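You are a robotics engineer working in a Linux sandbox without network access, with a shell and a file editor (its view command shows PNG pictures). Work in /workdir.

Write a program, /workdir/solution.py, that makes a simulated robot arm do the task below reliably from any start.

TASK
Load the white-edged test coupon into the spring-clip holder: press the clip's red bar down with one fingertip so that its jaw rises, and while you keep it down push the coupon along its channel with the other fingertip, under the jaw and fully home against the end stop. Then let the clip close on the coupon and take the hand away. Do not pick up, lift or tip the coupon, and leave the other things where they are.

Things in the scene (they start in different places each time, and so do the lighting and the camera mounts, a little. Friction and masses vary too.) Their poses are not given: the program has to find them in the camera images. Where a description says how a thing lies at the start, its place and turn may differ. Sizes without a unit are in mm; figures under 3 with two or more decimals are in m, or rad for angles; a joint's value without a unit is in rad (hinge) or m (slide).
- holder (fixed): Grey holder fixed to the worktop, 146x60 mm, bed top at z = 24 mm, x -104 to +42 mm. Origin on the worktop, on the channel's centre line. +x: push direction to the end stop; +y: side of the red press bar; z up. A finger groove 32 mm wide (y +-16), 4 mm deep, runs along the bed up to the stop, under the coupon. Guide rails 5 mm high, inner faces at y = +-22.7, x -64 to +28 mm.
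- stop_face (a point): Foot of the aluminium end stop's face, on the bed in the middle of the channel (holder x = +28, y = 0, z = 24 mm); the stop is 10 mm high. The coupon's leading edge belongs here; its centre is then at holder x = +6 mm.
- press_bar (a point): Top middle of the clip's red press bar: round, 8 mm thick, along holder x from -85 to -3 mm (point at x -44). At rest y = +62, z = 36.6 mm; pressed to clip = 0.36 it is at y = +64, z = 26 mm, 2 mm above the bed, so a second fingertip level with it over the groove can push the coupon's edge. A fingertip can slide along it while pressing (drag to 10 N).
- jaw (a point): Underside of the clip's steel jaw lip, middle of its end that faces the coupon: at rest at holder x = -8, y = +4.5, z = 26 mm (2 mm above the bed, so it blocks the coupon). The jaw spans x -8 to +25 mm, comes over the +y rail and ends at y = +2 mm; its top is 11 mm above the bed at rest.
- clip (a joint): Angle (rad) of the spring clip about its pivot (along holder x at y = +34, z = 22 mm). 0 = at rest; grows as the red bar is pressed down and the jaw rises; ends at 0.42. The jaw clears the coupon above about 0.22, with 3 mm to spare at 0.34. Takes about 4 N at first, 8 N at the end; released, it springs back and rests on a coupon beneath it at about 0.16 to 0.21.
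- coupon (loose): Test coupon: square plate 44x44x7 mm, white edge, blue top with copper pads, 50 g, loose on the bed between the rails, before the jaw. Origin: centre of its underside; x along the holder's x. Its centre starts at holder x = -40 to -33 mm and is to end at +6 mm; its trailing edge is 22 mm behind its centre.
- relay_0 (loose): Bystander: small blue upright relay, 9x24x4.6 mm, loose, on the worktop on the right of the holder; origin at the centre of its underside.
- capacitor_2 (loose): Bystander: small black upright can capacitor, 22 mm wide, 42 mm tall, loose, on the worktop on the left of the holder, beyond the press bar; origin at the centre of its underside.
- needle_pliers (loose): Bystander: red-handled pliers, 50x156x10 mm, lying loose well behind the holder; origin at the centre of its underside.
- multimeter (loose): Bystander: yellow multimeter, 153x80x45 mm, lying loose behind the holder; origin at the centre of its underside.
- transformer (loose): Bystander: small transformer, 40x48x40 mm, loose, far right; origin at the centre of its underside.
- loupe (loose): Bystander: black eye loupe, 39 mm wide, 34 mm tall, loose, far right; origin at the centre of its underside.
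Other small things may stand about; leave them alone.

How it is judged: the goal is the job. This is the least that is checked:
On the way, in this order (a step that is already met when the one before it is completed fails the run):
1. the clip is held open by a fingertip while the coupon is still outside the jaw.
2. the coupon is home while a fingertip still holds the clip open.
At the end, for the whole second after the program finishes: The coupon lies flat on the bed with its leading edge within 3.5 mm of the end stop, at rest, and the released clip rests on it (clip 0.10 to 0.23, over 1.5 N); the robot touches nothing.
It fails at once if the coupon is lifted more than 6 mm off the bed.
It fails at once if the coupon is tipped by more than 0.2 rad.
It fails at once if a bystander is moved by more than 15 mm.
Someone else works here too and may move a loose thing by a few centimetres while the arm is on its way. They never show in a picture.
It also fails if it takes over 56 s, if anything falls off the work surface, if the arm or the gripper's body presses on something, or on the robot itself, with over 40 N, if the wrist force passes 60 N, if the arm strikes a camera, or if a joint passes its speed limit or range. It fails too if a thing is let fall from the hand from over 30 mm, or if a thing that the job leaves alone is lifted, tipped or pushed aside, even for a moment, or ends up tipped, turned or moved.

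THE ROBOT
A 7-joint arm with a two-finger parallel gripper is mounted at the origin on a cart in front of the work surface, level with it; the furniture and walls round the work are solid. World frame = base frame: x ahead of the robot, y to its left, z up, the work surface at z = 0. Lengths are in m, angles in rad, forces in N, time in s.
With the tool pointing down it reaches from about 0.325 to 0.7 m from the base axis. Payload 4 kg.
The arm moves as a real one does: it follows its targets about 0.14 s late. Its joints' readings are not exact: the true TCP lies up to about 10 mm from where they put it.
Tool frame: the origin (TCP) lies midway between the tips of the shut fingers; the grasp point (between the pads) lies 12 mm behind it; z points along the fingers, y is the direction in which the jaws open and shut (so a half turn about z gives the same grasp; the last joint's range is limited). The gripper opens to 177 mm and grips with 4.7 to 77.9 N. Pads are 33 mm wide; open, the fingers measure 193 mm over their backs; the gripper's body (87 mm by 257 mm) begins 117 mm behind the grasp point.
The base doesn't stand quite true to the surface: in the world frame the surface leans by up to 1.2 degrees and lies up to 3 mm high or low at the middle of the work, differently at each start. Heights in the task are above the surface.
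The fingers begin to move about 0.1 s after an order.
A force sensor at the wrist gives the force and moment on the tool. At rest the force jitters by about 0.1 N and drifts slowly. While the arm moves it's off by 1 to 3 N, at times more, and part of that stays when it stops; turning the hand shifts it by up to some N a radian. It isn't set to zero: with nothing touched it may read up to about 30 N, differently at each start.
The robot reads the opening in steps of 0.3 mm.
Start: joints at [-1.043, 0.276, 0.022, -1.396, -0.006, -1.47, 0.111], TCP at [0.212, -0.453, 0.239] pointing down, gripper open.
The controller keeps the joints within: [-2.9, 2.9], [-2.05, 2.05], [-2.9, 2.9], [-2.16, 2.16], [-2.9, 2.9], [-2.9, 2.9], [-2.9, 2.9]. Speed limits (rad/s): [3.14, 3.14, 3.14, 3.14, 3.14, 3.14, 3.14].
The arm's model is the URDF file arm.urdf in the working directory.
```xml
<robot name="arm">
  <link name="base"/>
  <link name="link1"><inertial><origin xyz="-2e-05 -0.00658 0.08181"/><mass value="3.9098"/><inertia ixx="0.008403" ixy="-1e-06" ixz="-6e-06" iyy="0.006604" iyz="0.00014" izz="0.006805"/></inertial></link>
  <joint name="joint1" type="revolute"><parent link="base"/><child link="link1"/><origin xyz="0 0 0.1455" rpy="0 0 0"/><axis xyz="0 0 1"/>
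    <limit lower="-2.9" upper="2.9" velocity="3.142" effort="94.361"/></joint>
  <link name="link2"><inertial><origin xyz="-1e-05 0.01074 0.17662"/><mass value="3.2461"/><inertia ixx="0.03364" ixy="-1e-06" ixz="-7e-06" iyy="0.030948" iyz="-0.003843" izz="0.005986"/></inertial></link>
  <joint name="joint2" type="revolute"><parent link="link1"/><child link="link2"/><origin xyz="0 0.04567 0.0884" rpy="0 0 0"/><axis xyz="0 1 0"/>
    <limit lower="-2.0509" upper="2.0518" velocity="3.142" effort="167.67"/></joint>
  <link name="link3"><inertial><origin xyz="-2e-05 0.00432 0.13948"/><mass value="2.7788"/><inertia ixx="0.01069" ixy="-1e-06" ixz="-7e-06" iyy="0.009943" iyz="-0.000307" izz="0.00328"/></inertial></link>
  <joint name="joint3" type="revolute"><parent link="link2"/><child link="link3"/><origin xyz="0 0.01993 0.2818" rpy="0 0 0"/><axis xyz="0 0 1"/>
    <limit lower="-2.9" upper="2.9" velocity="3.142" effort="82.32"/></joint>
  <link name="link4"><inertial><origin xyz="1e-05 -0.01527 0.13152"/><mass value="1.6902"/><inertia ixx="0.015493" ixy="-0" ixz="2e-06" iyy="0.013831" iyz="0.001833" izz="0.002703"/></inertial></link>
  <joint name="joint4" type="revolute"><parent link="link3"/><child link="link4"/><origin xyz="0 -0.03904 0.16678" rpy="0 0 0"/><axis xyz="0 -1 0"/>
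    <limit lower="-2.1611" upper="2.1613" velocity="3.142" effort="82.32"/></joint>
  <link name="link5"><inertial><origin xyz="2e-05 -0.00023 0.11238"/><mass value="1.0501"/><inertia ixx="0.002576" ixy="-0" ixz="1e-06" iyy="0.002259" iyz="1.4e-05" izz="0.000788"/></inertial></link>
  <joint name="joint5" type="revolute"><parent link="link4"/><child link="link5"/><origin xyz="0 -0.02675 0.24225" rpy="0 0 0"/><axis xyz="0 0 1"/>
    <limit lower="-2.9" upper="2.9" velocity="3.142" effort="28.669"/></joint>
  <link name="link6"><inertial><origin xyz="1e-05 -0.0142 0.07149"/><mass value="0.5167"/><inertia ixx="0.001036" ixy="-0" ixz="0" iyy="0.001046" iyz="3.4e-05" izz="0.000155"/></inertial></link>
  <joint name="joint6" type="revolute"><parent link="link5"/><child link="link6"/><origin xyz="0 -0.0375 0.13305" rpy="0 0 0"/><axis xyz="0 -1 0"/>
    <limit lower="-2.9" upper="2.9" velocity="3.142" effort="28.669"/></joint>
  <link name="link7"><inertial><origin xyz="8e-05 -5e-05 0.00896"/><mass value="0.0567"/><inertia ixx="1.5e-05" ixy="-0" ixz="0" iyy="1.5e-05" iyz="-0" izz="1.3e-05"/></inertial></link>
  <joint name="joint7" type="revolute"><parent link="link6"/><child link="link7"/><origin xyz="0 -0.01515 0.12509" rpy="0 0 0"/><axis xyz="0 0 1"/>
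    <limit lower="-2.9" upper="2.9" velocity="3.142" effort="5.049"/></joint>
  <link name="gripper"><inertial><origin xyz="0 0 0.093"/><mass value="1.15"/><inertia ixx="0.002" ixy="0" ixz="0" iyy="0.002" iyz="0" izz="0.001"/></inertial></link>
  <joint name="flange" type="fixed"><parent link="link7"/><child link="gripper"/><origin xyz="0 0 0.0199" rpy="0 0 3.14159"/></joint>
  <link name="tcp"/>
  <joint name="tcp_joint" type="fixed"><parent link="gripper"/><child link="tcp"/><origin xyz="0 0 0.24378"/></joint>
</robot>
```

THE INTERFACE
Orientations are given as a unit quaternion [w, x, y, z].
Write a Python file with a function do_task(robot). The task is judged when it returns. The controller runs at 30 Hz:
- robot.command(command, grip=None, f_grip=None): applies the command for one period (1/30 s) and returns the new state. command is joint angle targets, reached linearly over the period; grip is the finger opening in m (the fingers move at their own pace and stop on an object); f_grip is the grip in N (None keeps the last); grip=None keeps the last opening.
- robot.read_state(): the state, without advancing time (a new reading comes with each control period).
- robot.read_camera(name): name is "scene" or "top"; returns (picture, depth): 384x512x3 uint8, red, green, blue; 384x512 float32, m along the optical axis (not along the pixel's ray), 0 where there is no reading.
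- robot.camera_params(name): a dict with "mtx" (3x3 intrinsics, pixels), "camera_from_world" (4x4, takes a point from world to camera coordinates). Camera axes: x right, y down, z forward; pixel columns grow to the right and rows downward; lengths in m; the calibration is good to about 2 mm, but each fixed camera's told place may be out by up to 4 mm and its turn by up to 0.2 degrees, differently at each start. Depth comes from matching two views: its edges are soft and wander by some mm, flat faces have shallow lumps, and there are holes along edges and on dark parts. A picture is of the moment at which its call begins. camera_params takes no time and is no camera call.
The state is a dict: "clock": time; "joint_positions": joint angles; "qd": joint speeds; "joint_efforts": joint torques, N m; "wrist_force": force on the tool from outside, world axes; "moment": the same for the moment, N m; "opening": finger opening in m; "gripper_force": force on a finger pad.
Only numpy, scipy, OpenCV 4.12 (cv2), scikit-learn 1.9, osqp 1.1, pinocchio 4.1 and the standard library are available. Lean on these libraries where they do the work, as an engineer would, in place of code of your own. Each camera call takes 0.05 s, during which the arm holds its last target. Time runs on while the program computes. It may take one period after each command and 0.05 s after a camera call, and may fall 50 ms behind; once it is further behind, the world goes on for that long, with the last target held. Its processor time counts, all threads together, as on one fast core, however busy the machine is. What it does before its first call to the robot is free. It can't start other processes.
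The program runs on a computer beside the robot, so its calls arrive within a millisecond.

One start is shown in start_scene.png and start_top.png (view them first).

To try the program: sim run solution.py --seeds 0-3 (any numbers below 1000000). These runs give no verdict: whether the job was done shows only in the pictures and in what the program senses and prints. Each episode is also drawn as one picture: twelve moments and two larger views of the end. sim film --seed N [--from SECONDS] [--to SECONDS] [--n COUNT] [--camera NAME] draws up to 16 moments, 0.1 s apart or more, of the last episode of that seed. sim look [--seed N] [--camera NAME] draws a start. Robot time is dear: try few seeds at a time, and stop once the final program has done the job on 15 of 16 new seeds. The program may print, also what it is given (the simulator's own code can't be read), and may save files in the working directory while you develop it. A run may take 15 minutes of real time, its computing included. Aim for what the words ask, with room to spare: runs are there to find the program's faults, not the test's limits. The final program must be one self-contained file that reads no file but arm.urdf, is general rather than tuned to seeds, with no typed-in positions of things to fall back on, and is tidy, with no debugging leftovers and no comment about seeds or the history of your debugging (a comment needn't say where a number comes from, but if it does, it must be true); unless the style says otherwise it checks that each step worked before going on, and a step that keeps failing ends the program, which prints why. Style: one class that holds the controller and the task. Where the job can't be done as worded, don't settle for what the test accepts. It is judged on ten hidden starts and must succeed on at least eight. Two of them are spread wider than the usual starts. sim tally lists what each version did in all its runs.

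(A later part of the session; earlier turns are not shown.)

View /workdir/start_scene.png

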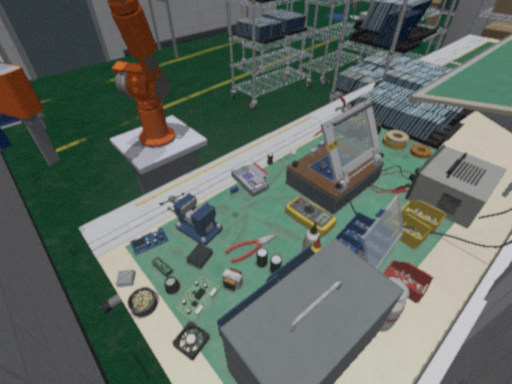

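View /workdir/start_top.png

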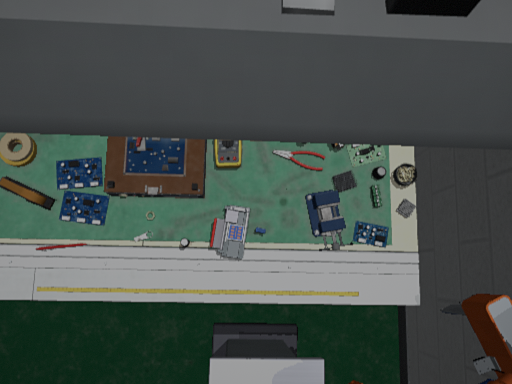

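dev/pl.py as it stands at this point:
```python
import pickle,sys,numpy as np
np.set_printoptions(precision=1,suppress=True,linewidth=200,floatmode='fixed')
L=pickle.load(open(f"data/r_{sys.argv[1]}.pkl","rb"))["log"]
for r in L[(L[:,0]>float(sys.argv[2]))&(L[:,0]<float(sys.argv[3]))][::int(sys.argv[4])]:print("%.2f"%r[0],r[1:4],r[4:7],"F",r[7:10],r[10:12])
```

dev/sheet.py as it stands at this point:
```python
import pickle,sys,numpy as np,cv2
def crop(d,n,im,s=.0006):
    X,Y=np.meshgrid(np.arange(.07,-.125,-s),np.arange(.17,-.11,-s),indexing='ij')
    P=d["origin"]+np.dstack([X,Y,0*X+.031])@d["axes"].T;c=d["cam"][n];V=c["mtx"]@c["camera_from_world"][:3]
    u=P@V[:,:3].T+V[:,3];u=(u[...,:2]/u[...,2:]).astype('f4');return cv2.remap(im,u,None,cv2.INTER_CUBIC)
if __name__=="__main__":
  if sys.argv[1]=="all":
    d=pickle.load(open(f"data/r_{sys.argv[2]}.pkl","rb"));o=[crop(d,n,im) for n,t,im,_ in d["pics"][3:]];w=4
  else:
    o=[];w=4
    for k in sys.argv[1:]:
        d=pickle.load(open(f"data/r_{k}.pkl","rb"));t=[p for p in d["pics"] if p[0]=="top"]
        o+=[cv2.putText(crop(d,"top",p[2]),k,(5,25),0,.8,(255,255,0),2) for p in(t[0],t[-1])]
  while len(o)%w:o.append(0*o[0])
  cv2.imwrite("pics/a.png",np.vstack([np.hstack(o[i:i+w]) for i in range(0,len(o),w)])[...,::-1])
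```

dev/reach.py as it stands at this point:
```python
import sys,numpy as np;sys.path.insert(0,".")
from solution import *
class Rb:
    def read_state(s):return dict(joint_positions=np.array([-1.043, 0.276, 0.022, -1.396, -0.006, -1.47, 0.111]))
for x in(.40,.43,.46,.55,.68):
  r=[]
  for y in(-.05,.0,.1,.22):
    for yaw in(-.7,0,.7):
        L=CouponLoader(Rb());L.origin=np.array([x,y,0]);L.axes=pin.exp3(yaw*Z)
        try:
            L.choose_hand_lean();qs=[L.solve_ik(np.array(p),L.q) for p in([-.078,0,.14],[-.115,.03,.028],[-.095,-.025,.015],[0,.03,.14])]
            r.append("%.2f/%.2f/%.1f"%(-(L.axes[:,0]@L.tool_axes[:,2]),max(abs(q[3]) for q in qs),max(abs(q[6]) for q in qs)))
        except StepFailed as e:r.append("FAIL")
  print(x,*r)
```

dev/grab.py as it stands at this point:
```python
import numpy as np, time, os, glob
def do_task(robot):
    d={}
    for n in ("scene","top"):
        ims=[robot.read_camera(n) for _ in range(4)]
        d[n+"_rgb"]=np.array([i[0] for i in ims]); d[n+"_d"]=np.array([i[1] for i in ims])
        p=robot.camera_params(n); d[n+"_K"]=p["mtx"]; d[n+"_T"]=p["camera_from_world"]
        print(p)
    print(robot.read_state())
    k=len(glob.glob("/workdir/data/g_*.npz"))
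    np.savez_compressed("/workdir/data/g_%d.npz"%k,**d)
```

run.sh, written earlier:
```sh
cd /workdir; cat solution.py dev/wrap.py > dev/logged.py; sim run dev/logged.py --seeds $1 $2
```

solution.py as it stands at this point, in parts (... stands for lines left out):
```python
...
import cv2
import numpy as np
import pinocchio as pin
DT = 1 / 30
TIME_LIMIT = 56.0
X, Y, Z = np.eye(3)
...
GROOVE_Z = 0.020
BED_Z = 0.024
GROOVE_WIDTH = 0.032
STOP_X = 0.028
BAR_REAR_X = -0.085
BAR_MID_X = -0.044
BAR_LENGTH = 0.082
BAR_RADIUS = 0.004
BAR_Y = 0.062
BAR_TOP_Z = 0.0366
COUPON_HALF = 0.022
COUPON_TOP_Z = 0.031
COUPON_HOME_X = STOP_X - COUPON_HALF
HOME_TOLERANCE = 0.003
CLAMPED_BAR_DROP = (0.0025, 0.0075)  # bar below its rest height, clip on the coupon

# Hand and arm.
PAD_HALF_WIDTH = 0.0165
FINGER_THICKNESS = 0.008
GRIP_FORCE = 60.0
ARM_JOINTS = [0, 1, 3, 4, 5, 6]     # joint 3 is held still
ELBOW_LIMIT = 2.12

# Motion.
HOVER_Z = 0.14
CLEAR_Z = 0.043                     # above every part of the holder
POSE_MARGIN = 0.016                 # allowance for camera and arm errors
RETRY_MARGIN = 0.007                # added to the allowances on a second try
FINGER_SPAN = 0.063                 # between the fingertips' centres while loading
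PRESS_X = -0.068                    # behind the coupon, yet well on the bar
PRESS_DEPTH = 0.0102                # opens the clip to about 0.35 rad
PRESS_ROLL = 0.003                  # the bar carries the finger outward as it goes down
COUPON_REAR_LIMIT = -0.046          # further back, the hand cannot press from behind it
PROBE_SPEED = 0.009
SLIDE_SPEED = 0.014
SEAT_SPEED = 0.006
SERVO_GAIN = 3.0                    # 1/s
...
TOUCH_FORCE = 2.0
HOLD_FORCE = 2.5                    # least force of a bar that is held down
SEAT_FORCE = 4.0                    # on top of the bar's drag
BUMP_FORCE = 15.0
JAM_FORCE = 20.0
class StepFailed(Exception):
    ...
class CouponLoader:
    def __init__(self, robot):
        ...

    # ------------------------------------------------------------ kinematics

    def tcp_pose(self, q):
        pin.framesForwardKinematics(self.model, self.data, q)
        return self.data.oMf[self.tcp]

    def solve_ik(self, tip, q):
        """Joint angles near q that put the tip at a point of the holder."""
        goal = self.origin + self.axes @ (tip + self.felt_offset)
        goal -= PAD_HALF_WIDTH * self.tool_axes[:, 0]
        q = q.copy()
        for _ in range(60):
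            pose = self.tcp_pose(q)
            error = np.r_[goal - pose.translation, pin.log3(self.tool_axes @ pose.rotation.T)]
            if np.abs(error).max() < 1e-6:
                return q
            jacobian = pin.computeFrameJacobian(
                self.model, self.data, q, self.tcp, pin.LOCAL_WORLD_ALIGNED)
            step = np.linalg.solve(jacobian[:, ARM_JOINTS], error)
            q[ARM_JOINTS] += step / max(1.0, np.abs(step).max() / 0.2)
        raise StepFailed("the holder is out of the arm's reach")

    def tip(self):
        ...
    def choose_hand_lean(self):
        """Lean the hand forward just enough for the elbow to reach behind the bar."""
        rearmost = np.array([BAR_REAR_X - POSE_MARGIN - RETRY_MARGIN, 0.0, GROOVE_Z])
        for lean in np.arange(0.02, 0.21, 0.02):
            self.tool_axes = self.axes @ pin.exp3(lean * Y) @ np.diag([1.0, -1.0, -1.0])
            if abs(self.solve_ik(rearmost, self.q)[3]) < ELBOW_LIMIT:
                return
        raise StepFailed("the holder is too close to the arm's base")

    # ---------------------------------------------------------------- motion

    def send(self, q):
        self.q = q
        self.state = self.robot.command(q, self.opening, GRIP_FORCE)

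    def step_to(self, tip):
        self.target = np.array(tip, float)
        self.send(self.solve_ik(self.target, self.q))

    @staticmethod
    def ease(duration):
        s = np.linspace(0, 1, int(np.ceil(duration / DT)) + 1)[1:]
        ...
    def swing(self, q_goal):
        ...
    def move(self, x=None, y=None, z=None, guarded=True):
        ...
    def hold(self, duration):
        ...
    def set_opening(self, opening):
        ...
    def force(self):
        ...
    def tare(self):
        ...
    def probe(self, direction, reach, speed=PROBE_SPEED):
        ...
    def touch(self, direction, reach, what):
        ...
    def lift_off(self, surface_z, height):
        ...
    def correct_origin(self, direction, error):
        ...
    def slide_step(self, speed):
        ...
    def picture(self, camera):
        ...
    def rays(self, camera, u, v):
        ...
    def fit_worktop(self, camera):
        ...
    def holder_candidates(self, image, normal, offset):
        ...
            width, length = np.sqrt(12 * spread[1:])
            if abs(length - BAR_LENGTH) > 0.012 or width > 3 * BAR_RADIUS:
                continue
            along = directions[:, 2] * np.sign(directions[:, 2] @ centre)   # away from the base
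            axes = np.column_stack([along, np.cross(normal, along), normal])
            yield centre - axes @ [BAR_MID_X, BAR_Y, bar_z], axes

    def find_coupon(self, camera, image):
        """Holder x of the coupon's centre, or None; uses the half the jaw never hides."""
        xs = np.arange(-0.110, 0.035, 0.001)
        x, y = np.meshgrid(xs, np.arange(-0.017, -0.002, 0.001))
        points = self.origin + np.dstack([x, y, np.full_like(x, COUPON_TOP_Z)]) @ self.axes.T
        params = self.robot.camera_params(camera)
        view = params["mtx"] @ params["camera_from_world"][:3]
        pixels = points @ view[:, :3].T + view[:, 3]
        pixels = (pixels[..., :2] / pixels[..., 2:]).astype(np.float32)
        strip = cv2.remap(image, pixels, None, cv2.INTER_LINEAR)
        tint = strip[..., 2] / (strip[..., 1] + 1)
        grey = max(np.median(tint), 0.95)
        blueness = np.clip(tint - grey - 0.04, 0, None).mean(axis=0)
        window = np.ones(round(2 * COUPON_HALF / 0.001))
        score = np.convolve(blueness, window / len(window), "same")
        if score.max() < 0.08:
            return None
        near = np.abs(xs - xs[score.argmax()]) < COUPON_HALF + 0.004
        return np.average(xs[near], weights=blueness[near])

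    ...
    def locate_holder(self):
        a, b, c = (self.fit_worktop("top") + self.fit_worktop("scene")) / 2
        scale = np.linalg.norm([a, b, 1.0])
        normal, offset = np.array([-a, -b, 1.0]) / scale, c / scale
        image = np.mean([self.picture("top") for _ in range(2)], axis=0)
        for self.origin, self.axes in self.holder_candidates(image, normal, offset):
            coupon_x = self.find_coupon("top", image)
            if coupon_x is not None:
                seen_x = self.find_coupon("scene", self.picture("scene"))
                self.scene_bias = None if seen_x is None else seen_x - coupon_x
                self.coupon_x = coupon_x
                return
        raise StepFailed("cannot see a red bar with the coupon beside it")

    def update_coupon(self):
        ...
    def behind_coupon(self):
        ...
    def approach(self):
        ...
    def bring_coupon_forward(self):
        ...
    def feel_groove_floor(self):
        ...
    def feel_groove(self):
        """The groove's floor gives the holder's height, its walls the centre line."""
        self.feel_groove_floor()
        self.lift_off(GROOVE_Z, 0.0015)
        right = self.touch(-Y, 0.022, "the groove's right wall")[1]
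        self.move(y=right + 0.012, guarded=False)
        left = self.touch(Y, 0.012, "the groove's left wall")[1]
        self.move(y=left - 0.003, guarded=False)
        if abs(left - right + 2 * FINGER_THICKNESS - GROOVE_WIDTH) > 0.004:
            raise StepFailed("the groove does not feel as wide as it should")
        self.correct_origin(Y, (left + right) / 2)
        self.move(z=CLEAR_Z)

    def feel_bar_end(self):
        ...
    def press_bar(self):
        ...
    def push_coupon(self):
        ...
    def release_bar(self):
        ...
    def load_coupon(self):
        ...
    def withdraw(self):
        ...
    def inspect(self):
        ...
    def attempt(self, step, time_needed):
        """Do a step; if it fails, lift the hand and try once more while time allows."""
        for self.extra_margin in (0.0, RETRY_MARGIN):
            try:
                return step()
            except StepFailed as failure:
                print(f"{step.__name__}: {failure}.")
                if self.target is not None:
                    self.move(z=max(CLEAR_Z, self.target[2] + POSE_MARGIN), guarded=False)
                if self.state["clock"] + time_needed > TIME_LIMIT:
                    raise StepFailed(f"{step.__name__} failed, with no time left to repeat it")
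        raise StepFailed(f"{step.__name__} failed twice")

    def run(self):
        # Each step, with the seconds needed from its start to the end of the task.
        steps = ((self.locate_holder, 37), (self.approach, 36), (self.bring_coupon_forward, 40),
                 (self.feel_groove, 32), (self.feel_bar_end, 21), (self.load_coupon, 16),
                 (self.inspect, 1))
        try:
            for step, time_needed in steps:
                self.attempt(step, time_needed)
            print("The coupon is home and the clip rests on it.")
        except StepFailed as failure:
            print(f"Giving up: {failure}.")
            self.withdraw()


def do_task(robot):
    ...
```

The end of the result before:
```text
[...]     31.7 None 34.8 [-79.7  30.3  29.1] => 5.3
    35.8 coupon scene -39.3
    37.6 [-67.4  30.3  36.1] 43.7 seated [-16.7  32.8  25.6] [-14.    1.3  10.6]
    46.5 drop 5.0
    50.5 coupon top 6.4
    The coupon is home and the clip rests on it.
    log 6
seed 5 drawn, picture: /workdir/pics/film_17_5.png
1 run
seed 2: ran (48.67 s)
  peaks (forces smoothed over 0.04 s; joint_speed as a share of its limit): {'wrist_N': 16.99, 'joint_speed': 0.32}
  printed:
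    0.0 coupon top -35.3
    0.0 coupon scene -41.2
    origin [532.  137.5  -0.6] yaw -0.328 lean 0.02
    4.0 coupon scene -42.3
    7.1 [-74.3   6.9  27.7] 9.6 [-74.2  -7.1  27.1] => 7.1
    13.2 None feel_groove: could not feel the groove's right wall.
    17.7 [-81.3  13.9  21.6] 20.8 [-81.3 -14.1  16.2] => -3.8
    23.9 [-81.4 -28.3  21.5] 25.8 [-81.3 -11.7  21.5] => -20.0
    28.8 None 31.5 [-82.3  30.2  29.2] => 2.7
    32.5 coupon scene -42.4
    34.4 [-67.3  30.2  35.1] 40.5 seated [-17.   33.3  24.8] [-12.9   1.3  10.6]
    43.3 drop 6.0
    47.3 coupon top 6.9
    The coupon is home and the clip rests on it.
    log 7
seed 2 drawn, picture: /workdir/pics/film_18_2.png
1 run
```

```bash
cd /workdir; python dev/pl.py 6 24.5 27.4 2; python dev/sheet.py all 6
```

View /workdir/pics/a.png

```text
24.52 [-74.8  -7.0  19.6] [-74.7  -7.1  20.8] F [-0.1 -0.3 -0.2] [0.5 0.0]
24.58 [-74.8  -7.0  19.0] [-74.7  -7.1  20.2] F [-0.0 -0.2 -0.1] [0.5 0.0]
24.65 [-74.8  -7.0  20.0] [-74.7  -7.1  20.0] F [-0.3  0.1  4.6] [0.5 2.4]
24.72 [-74.8  -7.0  20.6] [-74.7  -7.1  20.0] F [-0.4  0.2  4.8] [0.5 2.5]
24.78 [-74.8  -7.0  21.2] [-74.7  -7.1  20.0] F [-0.4  0.1  4.4] [0.5 2.3]
24.85 [-74.8  -7.0  21.8] [-74.7  -7.1  20.0] F [-0.0  0.0  4.1] [0.5 2.1]
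24.92 [-74.8  -7.0  22.4] [-74.7  -7.1  20.0] F [-0.3  0.2  4.1] [0.5 2.1]
24.98 [-74.8  -7.0  23.0] [-74.8  -7.2  20.0] F [1.1 0.7 3.3] [0.5 1.7]
25.05 [-74.8  -7.0  23.6] [-75.4  -7.5  20.0] F [1.1 0.9 0.8] [0.5 0.6]
25.12 [-74.8  -7.0  24.2] [-76.9  -8.3  20.3] F [-0.1 -0.1  0.3] [0.5 0.0]
25.18 [-74.8  -7.0  24.5] [-76.8  -8.3  21.2] F [ 0.4 -0.3  0.1] [0.5 0.0]
25.25 [-74.8  -7.0  24.1] [-76.2  -7.9  22.2] F [ 0.1 -0.2  0.0] [0.5 0.0]
25.32 [-74.8  -7.0  23.3] [-75.7  -7.6  22.9] F [0.0 0.0 0.0] [0.5 0.0]
25.38 [-74.8  -7.0  22.3] [-75.7  -7.6  22.9] F [-0.0 -0.0 -0.1] [0.5 0.0]
25.45 [-74.8  -7.0  21.6] [-75.6  -7.6  22.9] F [-0.0  0.1  0.0] [0.5 0.0]
25.52 [-74.8  -7.0  21.5] [-75.2  -7.4  22.9] F [ 0.0  0.1 -0.2] [0.5 0.0]
25.58 [-74.8  -7.0  21.5] [-74.7  -7.1  22.9] F [-0.1  0.1 -0.1] [0.5 0.0]
25.65 [-74.8  -7.0  21.5] [-74.3  -6.8  22.9] F [ 0.1  0.1 -0.1] [0.5 0.0]
25.72 [-74.8  -7.0  21.5] [-74.1  -6.7  22.9] F [0.3 0.0 0.2] [0.5 0.0]
25.78 [-74.8  -7.0  21.5] [-74.0  -6.7  22.9] F [ 0.1 -0.1 -0.1] [0.5 0.0]
25.85 [-74.8  -7.0  21.5] [-73.9  -6.6  22.9] F [ 0.1 -0.2 -0.0] [0.5 0.0]
25.92 [-74.8  -7.3  21.5] [-73.8  -6.6  22.9] F [-0.0 -0.0  0.1] [0.5 0.0]
25.98 [-74.8  -7.9  21.5] [-73.8  -6.5  22.9] F [ 0.2 -0.0  0.2] [0.5 0.0]
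26.05 [-74.8  -8.5  21.5] [-73.7  -6.5  22.8] F [ 0.0 -0.1 -0.0] [0.5 0.0]
26.12 [-74.8  -9.1  21.5] [-73.9  -6.7  22.6] F [0.0 0.1 0.2] [0.5 0.0]
26.18 [-74.8  -9.7  21.5] [-74.3  -7.4  22.2] F [0.1 0.1 0.2] [0.5 0.0]
26.25 [-74.8 -10.3  21.5] [-74.5  -8.2  21.9] F [-0.1  0.0  0.2] [0.5 0.0]
26.32 [-74.8 -10.9  21.5] [-74.7  -9.0  21.6] F [ 0.1  0.1 -0.1] [0.5 0.0]
26.38 [-74.8 -11.5  21.5] [-74.8  -9.9  21.4] F [ 0.2  0.1 -0.0] [0.5 0.0]
26.45 [-74.8 -12.1  21.5] [-74.9 -10.7  21.1] F [ 0.3  0.0 -0.4] [0.5 0.0]
26.52 [-74.8 -12.7  21.5] [-75.0 -11.4  20.9] F [0.1 0.3 0.1] [0.5 0.0]
26.58 [-74.8 -13.3  21.5] [-75.1 -12.2  20.7] F [ 0.1  0.3 -0.2] [0.5 0.0]
26.65 [-74.8 -13.9  21.5] [-75.2 -12.9  20.5] F [ 0.2  0.1 -0.0] [0.5 0.0]
26.72 [-74.8 -14.5  21.5] [-75.2 -13.6  20.3] F [ 0.2 -0.0  0.1] [0.5 0.0]
26.78 [-74.8 -15.1  21.5] [-75.3 -14.2  20.1] F [-0.2  0.2 -0.1] [0.5 0.0]
26.85 [-74.8 -15.7  21.5] [-75.3 -14.6  20.2] F [-0.2  1.8 -1.5] [0.5 0.8]
26.92 [-74.8 -14.6  21.5] [-75.3 -14.6  20.3] F [-0.4  2.9 -2.4] [0.5 1.3]
26.98 [-74.8 -14.4  21.5] [-75.2 -14.6  20.6] F [-0.6  2.1 -1.7] [0.5 1.0]
27.05 [-74.8 -13.4  21.5] [-75.1 -14.6  20.7] F [-0.3  1.8 -1.5] [0.5 0.8]
27.12 [-74.8 -11.3  21.5] [-75.1 -14.6  20.7] F [-0.3  1.1 -1.0] [0.5 0.6]
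27.18 [-74.8  -8.6  21.5] [-75.3 -14.1  20.8] F [ 0.3 -0.2  0.2] [0.5 0.0]
27.25 [-74.8  -5.9  21.5] [-75.5 -12.3  21.2] F [-0.5 -0.5 -0.1] [0.5 0.0]
27.32 [-74.8  -3.9  21.5] [-74.8  -9.2  22.3] F [-0.2  0.8  0.2] [0.5 0.0]
27.38 [-74.8  -2.8  21.5] [-74.4  -6.4  22.9] F [ 0.2  0.3 -0.2] [0.5 0.0]
```

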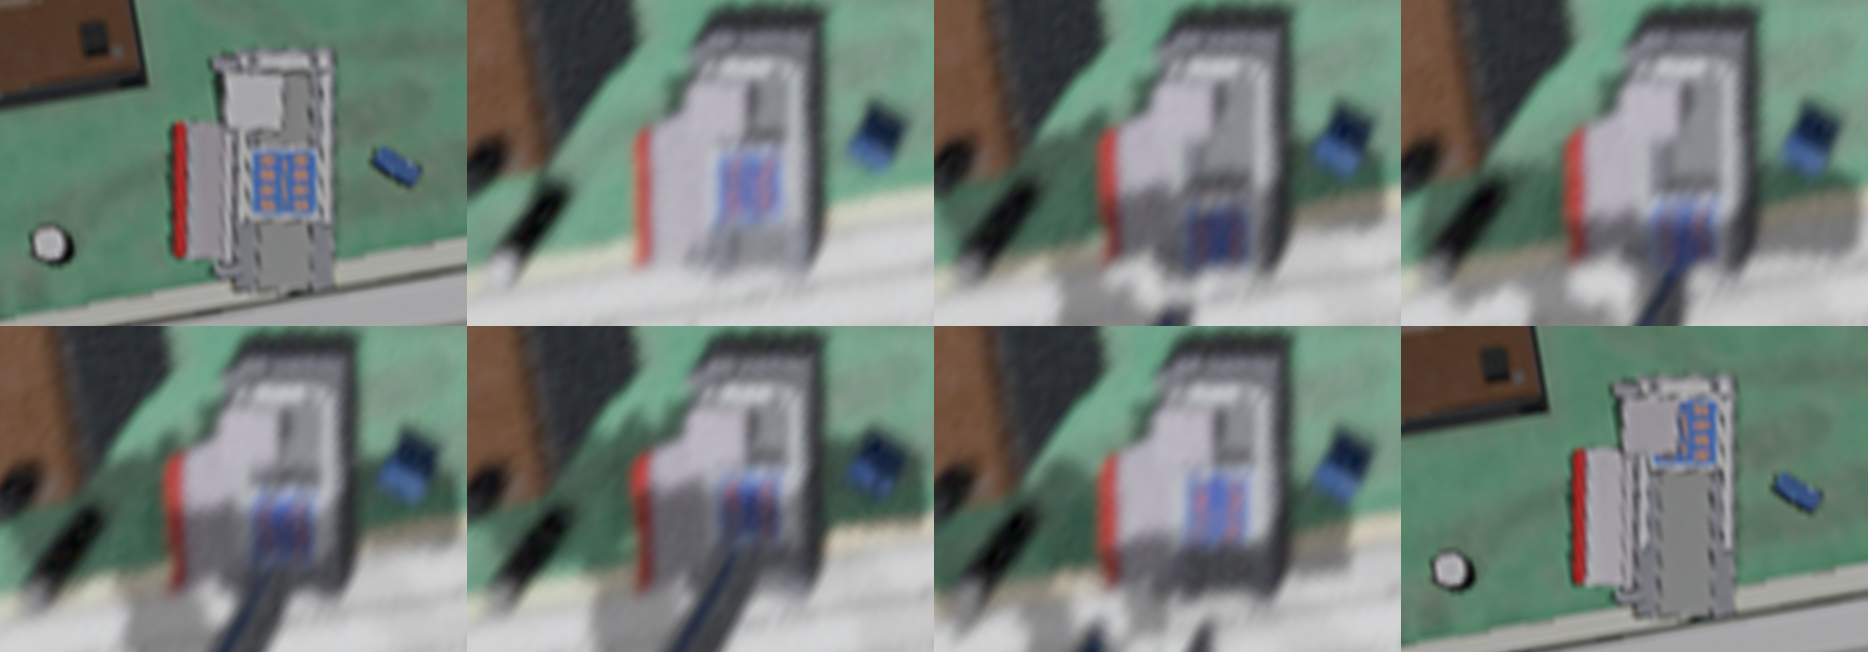

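```bash
cd /workdir; python - <<'E'
s=open("solution.py").read()
def rep(a,b):
    global s
    assert s.count(a)==1,a
    s=s.replace(a,b)
rep("self.lift_off(GROOVE_Z, 0.0015)","self.lift_off(GROOVE_Z, 0.0019)")
rep('''        rearmost = np.array([BAR_REAR_X - POSE_MARGIN - RETRY_MARGIN, 0.0, GROOVE_Z])
        for lean in np.arange(0.02, 0.21, 0.02):
''','''        rearmost = np.array([[BAR_REAR_X - POSE_MARGIN - RETRY_MARGIN, y, GROOVE_Z]
                             for y in (-POSE_MARGIN, FINGER_SPAN / 2 + POSE_MARGIN)])
        for lean in np.arange(0.02, 0.29, 0.02):
''')
rep("if abs(self.solve_ik(rearmost, self.q)[3]) < ELBOW_LIMIT:","if all(abs(self.solve_ik(tip, self.q)[3]) < ELBOW_LIMIT for tip in rearmost):")
rep('''        steps = ((self.locate_holder, 37), (self.approach, 36), (self.bring_coupon_forward, 40),
                 (self.feel_groove, 32), (self.feel_bar_end, 21), (self.load_coupon, 16),
                 (self.inspect, 1))
''','''        steps = ((self.locate_holder, 39), (self.approach, 38), (self.bring_coupon_forward, 42),
                 (self.feel_groove, 36), (self.feel_bar_end, 24), (self.load_coupon, 18),
                 (self.inspect, 1))
''')
rep('''        for self.origin, self.axes in self.holder_candidates(image, normal, offset):
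''','''        for origin, axes in self.holder_candidates(image, normal, offset):
            self.origin, self.axes = origin, axes
''')
rep('''        for self.extra_margin in (0.0, RETRY_MARGIN):
''','''        for margin in (0.0, RETRY_MARGIN):
            self.extra_margin = margin
''')
rep("ELBOW_LIMIT = 2.12\n","ELBOW_LIMIT = 2.11                  # short of joint 4's range, with room for pose errors\n")
open("solution.py","w").write(s)
E
python dev/reach.py; sh dev/run.sh 100-107 | grep -v drawn
```

```text
0.4 0.26/2.09/0.7 0.28/2.11/0.1 FAIL 0.26/2.10/0.8 0.28/2.10/0.2 FAIL 0.18/2.11/1.1 0.24/2.08/0.4 FAIL 0.02/2.04/1.6 0.10/2.10/0.8 0.14/2.11/0.1
0.43 0.16/2.10/0.8 0.20/2.11/0.1 FAIL 0.16/2.10/0.9 0.20/2.10/0.2 FAIL 0.06/2.12/1.3 0.16/2.08/0.4 0.22/2.09/0.4 0.02/1.98/1.5 0.04/2.09/0.8 0.08/2.10/0.2
0.46 0.08/2.09/0.9 0.12/2.10/0.1 0.18/2.07/0.7 0.06/2.10/1.0 0.12/2.10/0.2 0.18/2.08/0.6 0.02/2.07/1.3 0.08/2.09/0.5 0.14/2.08/0.4 0.02/1.91/1.5 0.02/2.04/0.8 0.02/2.09/0.2
0.55 0.02/1.90/0.9 0.02/1.97/0.1 0.02/1.91/0.8 0.02/1.90/1.0 0.02/1.97/0.2 0.02/1.94/0.7 0.02/1.84/1.2 0.02/1.92/0.4 0.02/1.94/0.5 0.02/1.68/1.4 0.02/1.81/0.6 0.02/1.86/0.3
0.68 0.02/1.50/0.9 0.02/1.58/0.1 0.02/1.52/0.8 0.02/1.49/1.0 0.02/1.58/0.2 0.02/1.54/0.7 0.02/1.43/1.1 0.02/1.53/0.3 0.02/1.55/0.6 0.02/1.28/1.3 0.02/1.41/0.5 0.02/1.47/0.4
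seed 100: ran (36.57 s)
  peaks (forces smoothed over 0.04 s; joint_speed as a share of its limit): {'wrist_N': 17.01, 'joint_speed': 0.31}
  printed:
    0.0 coupon top -33.6
    0.0 coupon scene -35.2
    origin [521.   78.9   0.8] yaw -0.366 lean 0.02
    4.0 coupon scene -35.7
    7.7 [-72.1   7.   21.7] 10.1 [-72.2  -6.8  21.7] => 1.7
    11.7 [-70.9  -7.6  22.4] 13.5 [-72.    8.9  21.9] => 0.6
    16.5 None 19.5 [-80.5  30.3  29.2] => 4.5
    20.4 coupon scene -35.7
    22.2 [-67.7  30.8  36.3] 28.2 seated [-16.8  32.8  25.8] [-13.5   1.5  10.5]
    31.2 drop 5.2
    35.2 coupon top 6.0
    The coupon is home and the clip rests on it.
    log 11
seed 101: ran (36.73 s)
  peaks (forces smoothed over 0.04 s; joint_speed as a share of its limit): {'wrist_N': 17.48, 'joint_speed': 0.3}
  printed:
    0.0 coupon top -38.4
    0.0 coupon scene -36.7
    origin [507.2  66.9  -2.8] yaw 0.071 lean 0.02
    3.9 coupon scene -38.2
    7.2 [-77.9   6.9  25.1] 10.0 [-78.   -6.9  21.1] => 1.1
    12.5 [-77.9 -14.7  21.8] 14.1 [-77.8   1.8  21.9] => -6.5
    17.0 None 19.6 [-84.2  30.3  29. ] => 0.8
    20.6 coupon scene -38.0
    22.4 [-67.3  30.3  36.2] 28.6 seated [-16.7  33.   25.7] [-12.6   2.9  11.3]
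    31.4 drop 5.5
    35.4 coupon top 5.6
    The coupon is home and the clip rests on it.
    log 10
seed 102: ran (37.0 s)
  peaks (forces smoothed over 0.04 s; joint_speed as a share of its limit): {'wrist_N': 17.04, 'joint_speed': 0.29}
  printed:
    0.0 coupon top -34.8
    0.0 coupon scene -39.1
    origin [624.3   0.3   1.4] yaw -0.162 lean 0.02
    3.7 coupon scene -39.0
    7.3 [-72.7   6.4  23.2] 10.1 [-72.8  -6.9  19.4] => -0.6
    12.9 [-73.  -19.2  21.1] 14.7 [-72.7  -2.7  21.9] => -10.9
    17.7 None 20.2 [-85.2  30.4  29. ] => -0.2
    21.1 coupon scene -39.0
    22.9 [-67.5  30.5  35.9] 29.0 seated [-16.8  33.1  25.5] [-12.7   2.3  10.9]
    31.9 drop 5.3
    35.6 coupon top 6.5
    The coupon is home and the clip rests on it.
    log 8
seed 103: ran (37.1 s)
  peaks (forces smoothed over 0.04 s; joint_speed as a share of its limit): {'wrist_N': 16.9, 'joint_speed': 0.3}
  printed:
    0.0 coupon top -34.5
    0.0 coupon scene -39.7
    origin [520.3  71.2  -3.1] yaw 0.290 lean 0.02
    3.8 coupon scene -40.6
    6.8 [-73.5   7.   28.2] 9.8 [-73.4  -6.6  22.5] => 2.5
    13.1 [-73.2 -22.2  21.9] 14.8 [-73.7  -5.7  21.9] => -13.9
    17.8 None 20.0 [-87.6  30.4  29. ] => -2.6
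    21.0 coupon scene -39.8
    22.8 [-67.3  30.2  36. ] 29.0 seated [-16.8  33.1  25.5] [-11.9   1.8  11.5]
    31.8 drop 5.5
    35.8 coupon top 5.7
    The coupon is home and the clip rests on it.
    log 9
seed 104: ran (36.77 s)
  peaks (forces smoothed over 0.04 s; joint_speed as a share of its limit): {'wrist_N': 17.34, 'joint_speed': 0.3}
  printed:
    0.0 coupon top -36.6
    0.0 coupon scene -37.0
    origin [571.1  41.1  -5.1] yaw -0.296 lean 0.02
    3.9 coupon scene -37.1
    6.5 [-74.7   6.9  31.2] 9.3 [-74.8  -7.1  27.2] => 7.2
    11.4 [-75.1 -13.   20.8] 13.3 [-74.9   3.4  21.9] => -4.8
    16.2 None 19.7 [-75.9  30.4  29.1] => 9.1
    20.7 coupon scene -37.1
    22.5 [-67.5  30.5  36.1] 28.6 seated [-17.1  32.8  25.6] [-13.6   1.6  11. ]
    31.6 drop 5.1
    35.4 coupon top 6.7
    The coupon is home and the clip rests on it.
    log 12
seed 105: stopped at 2.45 s: joint 7 passed its speed limit (2.45 s)
  peaks (forces smoothed over 0.04 s; joint_speed as a share of its limit): {'wrist_N': 3.59, 'joint_speed': 1.22}
  printed:
    0.0 coupon top -74.2
    0.0 coupon scene None
    origin [770.7 410.2   3.1] yaw 0.014 lean 0.02
    log 12
seed 106: ran (36.57 s)
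  peaks (forces smoothed over 0.04 s; joint_speed as a share of its limit): {'wrist_N': 17.52, 'joint_speed': 0.3}
  printed:
    0.0 coupon top -31.5
    0.0 coupon scene -35.2
    origin [559.6  41.4  -3.7] yaw -0.031 lean 0.02
    3.8 coupon scene -35.6
    6.7 [-70.    6.9  29.3] 9.5 [-70.   -7.1  25.5] => 5.5
    11.6 [-69.9 -12.5  21.9] 13.4 [-70.    3.9  21.9] => -4.3
    16.4 None 19.5 [-79.5  30.3  29. ] => 5.5
    20.5 coupon scene -35.4
    22.3 [-67.4  30.2  36. ] 28.4 seated [-16.6  33.   25.6] [-13.    2.3  11.2]
    31.4 drop 5.3
    35.2 coupon top 7.0
    The coupon is home and the clip rests on it.
    log 13
seed 107: ran (36.2 s)
  peaks (forces smoothed over 0.04 s; joint_speed as a share of its limit): {'wrist_N': 16.9, 'joint_speed': 0.31}
  printed:
    0.0 coupon top -36.8
    0.0 coupon scene -33.1
    origin [550.6  64.3   0.1] yaw 0.188 lean 0.02
    3.8 coupon scene -33.4
    7.1 [-75.1   6.9  26.1] 9.9 [-75.1  -6.9  22.2] => 2.2
    12.0 [-75.3 -12.1  21.6] 13.7 [-75.1   4.3  21.9] => -3.9
    16.6 None 19.2 [-84.6  30.5  29. ] => 0.4
    20.2 coupon scene -33.2
    21.9 [-67.3  30.   36.2] 28.1 seated [-16.9  32.9  25.8] [-12.2   1.6  11.1]
    30.9 drop 5.5
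    34.9 coupon top 6.2
    The coupon is home and the clip rests on it.
    log 14
8 run
```

```bash
cd /workdir; sim run dev/grab.py --seeds 105-105 | head -1; ls data/g_*; cat > dev/cand.py <<'E'
import sys,numpy as np,glob,pickle;sys.path.insert(0,".")
from solution import *
class Rb:
    def __init__(s,f):
        if f.endswith("npz"):
            d=np.load(f);s.p={n:(d[n+"_rgb"][0],d[n+"_d"][0]) for n in("top","scene")};s.c={n:dict(mtx=d[n+"_K"],camera_from_world=d[n+"_T"]) for n in s.p}
        else:
            d=pickle.load(open(f,"rb"));s.c=d["cam"];s.p={n:[p[2:] for p in d["pics"] if p[0]==n][0] for n in s.c}
    def read_state(s):return dict(joint_positions=np.array([-1.043, 0.276, 0.022, -1.396, -0.006, -1.47, 0.111]))
    def read_camera(s,n):return s.p[n]
    def camera_params(s,n):return s.c[n]
if __name__=="__main__":
  for f in sorted(glob.glob("data/g_*.npz")+glob.glob("data/r_*.pkl")):
    L=CouponLoader(Rb(f));a,b,c=(L.fit_worktop("top")+L.fit_worktop("scene"))/2;n=np.array([-a,-b,1]);n/=np.linalg.norm(n)
    im=L.picture("top");D=L.robot.p["top"][1]
    for o,ax in L.holder_candidates(im,n,c):
        L.origin,L.axes=o,ax
        P=o+np.array([[x,y,.03] for x in np.arange(-.08,0,.005) for y in np.arange(-.02,.06,.005)])@ax.T
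        cp=L.robot.c["top"];V=cp["mtx"]@cp["camera_from_world"][:3];u=P@V[:,:3].T+V[:,3];uv=(u[:,:2]/u[:,2:]).round().astype(int).clip(0,[511,383]);d=D[uv[:,1],uv[:,0]]
        print(f,o.round(3),L.find_coupon("top",im),"dz %.1f"%(1e3*np.median((u[:,2]-d)[d>0])))
  cv2.imwrite("pics/a.png",cv2.resize(Rb("data/g_8.npz").p["top"][0],None,fx=3,fy=3,interpolation=cv2.INTER_CUBIC)[...,::-1])
E
python dev/cand.py
```

View /workdir/pics/a.png

```text
seed 105: ran (2.23 s, 0.53 s of it while the program computed)
data/g_0.npz
data/g_1.npz
data/g_2.npz
data/g_3.npz
data/g_4.npz
data/g_5.npz
data/g_6.npz
data/g_7.npz
data/g_8.npz
data/g_0.npz [0.471 0.08  0.004] -0.03419589423607939 dz -5.2
data/g_1.npz [ 0.486  0.135 -0.002] -0.03768547077729634 dz -2.6
data/g_2.npz [ 0.609  0.05  -0.003] -0.03828851624698509 dz -7.1
data/g_3.npz [0.764 0.406 0.007] -0.07609665912951308 dz 53.7
data/g_3.npz [ 0.532  0.138 -0.001] -0.03530348210539922 dz -2.0
data/g_4.npz [0.496 0.078 0.002] -0.03572257171452648 dz -4.1
data/g_5.npz [0.544 0.047 0.003] -0.03296141566998687 dz -4.2
data/g_6.npz [ 0.558  0.114 -0.003] -0.03915654892692214 dz -3.1
data/g_7.npz [0.468 0.153 0.004] -0.03773052009003766 dz -0.2
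data/g_8.npz [0.769 0.41  0.003] -0.07293263968453789 dz 46.1
data/g_8.npz [0.522 0.116 0.003] -0.03694962630551074 dz -10.1
data/r_0.pkl [0.471 0.08  0.004] -0.03420707182187061 dz -4.8
data/r_1.pkl [0.471 0.08  0.004] -0.03420707182187061 dz -4.8
data/r_10.pkl [ 0.507  0.067 -0.003] -0.03837907339173457 dz -3.2
data/r_11.pkl [0.521 0.079 0.001] -0.033609844550468136 dz -4.6
data/r_12.pkl [ 0.571  0.041 -0.005] -0.03662432027126465 dz -3.6
data/r_13.pkl [ 0.56   0.041 -0.004] -0.031512559688260555 dz -5.1
data/r_14.pkl [0.551 0.064 0.   ] -0.036824360336628274 dz -2.2
data/r_2.pkl [ 0.609  0.05  -0.003] -0.03838536501773208 dz -6.5
data/r_3.pkl [ 0.486  0.135 -0.002] -0.03766978639872315 dz -3.3
data/r_4.pkl [0.496 0.078 0.002] -0.035779995966632526 dz -3.9
data/r_5.pkl [ 0.532  0.138 -0.001] -0.035234057107077915 dz -0.1
data/r_6.pkl [ 0.558  0.114 -0.003] -0.03921061040613955 dz -4.2
data/r_7.pkl [ 0.532  0.138 -0.001] -0.035234057107077915 dz -0.1
data/r_8.pkl [0.624 0.    0.001] -0.03477807885298226 dz -3.6
data/r_9.pkl [ 0.52   0.071 -0.003] -0.034537864315028186 dz -1.6
```

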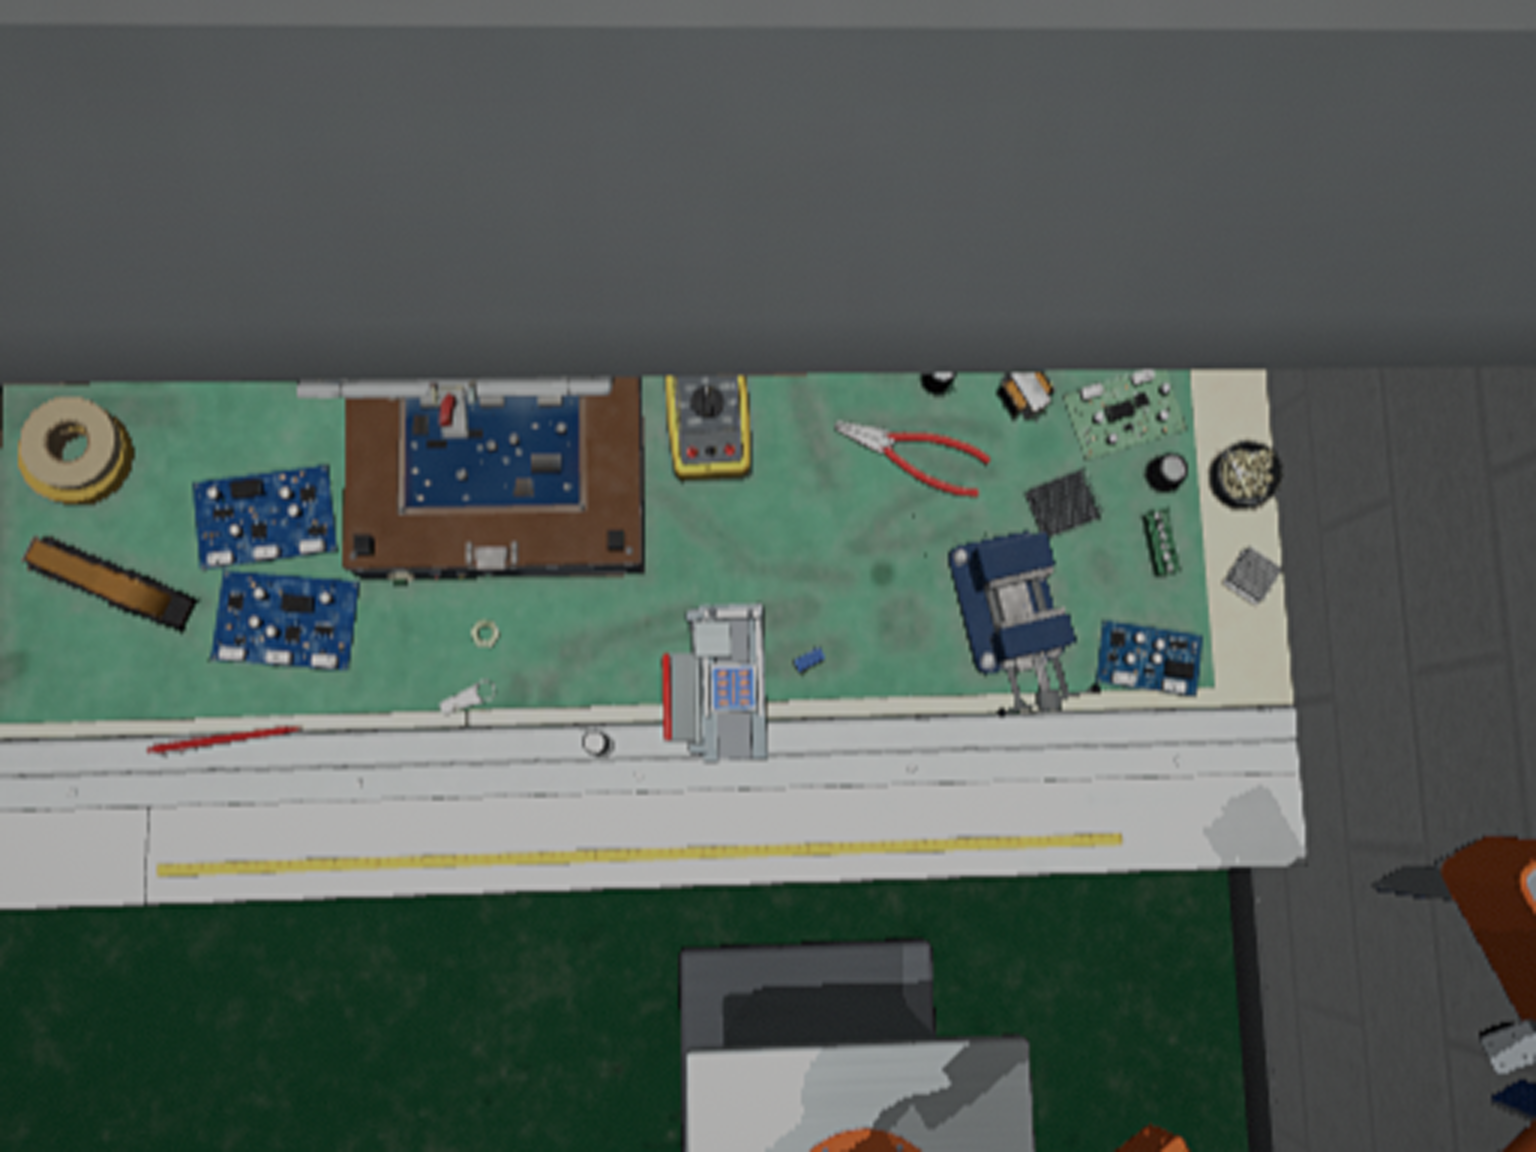

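```bash
cd /workdir; python - <<'E'
s=open("solution.py").read()
def rep(a,b):
    global s
    assert s.count(a)==1,a
    s=s.replace(a,b)
a=s.index("    def find_coupon");b=s.index("        tint = strip")
s=s[:a]+'''    def project(self, camera, xs, ys, z):
        """Pixels and depths of a grid of holder points; rows follow ys, columns xs."""
        x, y = np.meshgrid(xs, ys)
        points = self.origin + np.dstack([x, y, np.full_like(x, z)]) @ self.axes.T
        params = self.robot.camera_params(camera)
        view = params["mtx"] @ params["camera_from_world"][:3]
        scaled = points @ view[:, :3].T + view[:, 3]
        return (scaled[..., :2] / scaled[..., 2:]).astype(np.float32), scaled[..., 2]

    def looks_like_holder(self, image, depth):
        """Is there something grey, of the holder's height, beside the supposed bar?"""
        pixels, expected = self.project(
            "top", np.linspace(-0.080, -0.008, 20), np.linspace(0.028, 0.052, 8), BED_Z + 0.003)
        colour = np.median(cv2.remap(image, pixels, None, cv2.INTER_LINEAR), axis=(0, 1))
        measured = cv2.remap(depth, pixels, None, cv2.INTER_NEAREST)
        errors = (measured - expected)[measured > 0]
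        return colour.min() > 0.7 * colour.max() and len(errors) > 0 and abs(np.median(errors)) < 0.02

    def find_coupon(self, camera, image):
        """Holder x of the coupon's centre, or None; uses the half the jaw never hides."""
        xs = np.arange(-0.110, 0.035, 0.001)
        pixels, _ = self.project(camera, xs, np.arange(-0.017, -0.002, 0.001), COUPON_TOP_Z)
        strip = cv2.remap(image, pixels, None, cv2.INTER_LINEAR)
'''+s[b:]
rep('''        image = np.mean([self.picture("top") for _ in range(2)], axis=0)
''','''        image, depth = self.robot.read_camera("top")
        image = image.astype(np.float32)
''')
rep("            if coupon_x is not None:\n                seen_x","            if coupon_x is not None and self.looks_like_holder(image, depth):\n                seen_x")
rep('''            if np.abs(error).max() < 1e-6:
                return q
''','''            if np.abs(error).max() < 1e-6:
                if np.any(np.abs(q) > self.model.upperPositionLimit - 0.005):
                    raise StepFailed("the holder is beyond a joint's range")
                return q
''')
rep('''    def solve_ik(self, tip, q):
        """Joint angles near q that put the tip at a point of the holder."""
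''','''    def solve_ik(self, tip, q):
        """Joint angles near q that put the tip at a point of the holder."""
''')
rep('''                if np.any(np.abs(q) > self.model.upperPositionLimit - 0.005):
                    raise StepFailed("the holder is beyond a joint's range")
''','')
rep('''    def send(self, q):
''','''    def send(self, q):
        if np.any(np.abs(q) > self.model.upperPositionLimit - 0.005):
            raise StepFailed("a joint would leave its range")
        if np.any(np.abs(q - self.q) > 0.7 * self.model.velocityLimit * DT):
            raise StepFailed("a joint would move too fast")
''')
rep('''        self.target = np.array(tip, float)
        self.send(self.solve_ik(self.target, self.q))
''','''        self.send(self.solve_ik(tip, self.q))
        self.target = tip
''')
open("solution.py","w").write(s)
E
cat > dev/stress.py <<'E'
import sys;sys.path[:0]=[".","dev"]
from cand import *
bad=0;n=0;E=[];S=[]
for f in sorted(glob.glob("data/g_*.npz")+glob.glob("data/r_*.pkl")):
    r=Rb(f);L0=CouponLoader(r);L0.locate_holder();base=dict(r.p)
    assert L0.origin[1]<.2
    for g in(.5,.7,1.4):
      for t in([1,1,1],[1.1,1,.88],[.9,1,1.12]):
        r.p={k:(np.clip(v[0]*g*np.array(t),0,255).astype('u1'),v[1]) for k,v in base.items()};n+=1
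        L=CouponLoader(r)
        try:L.locate_holder();E.append(np.r_[(L.origin-L0.origin)*1e3,(L.axes[1,0]-L0.axes[1,0])*57,(L.coupon_x-L0.coupon_x)*1e3]);S.append(L.scene_bias is None)
        except StepFailed:bad+=1;print(f,g,t)
print(bad,n,np.abs(E).max(0),sum(S))
E
python dev/stress.py
```

```text
data/g_8.npz 0.5 [1.1, 1, 0.88]
1 216 [0.95322573 0.42371689 0.02099019 0.25327946 1.24001562] 12
```

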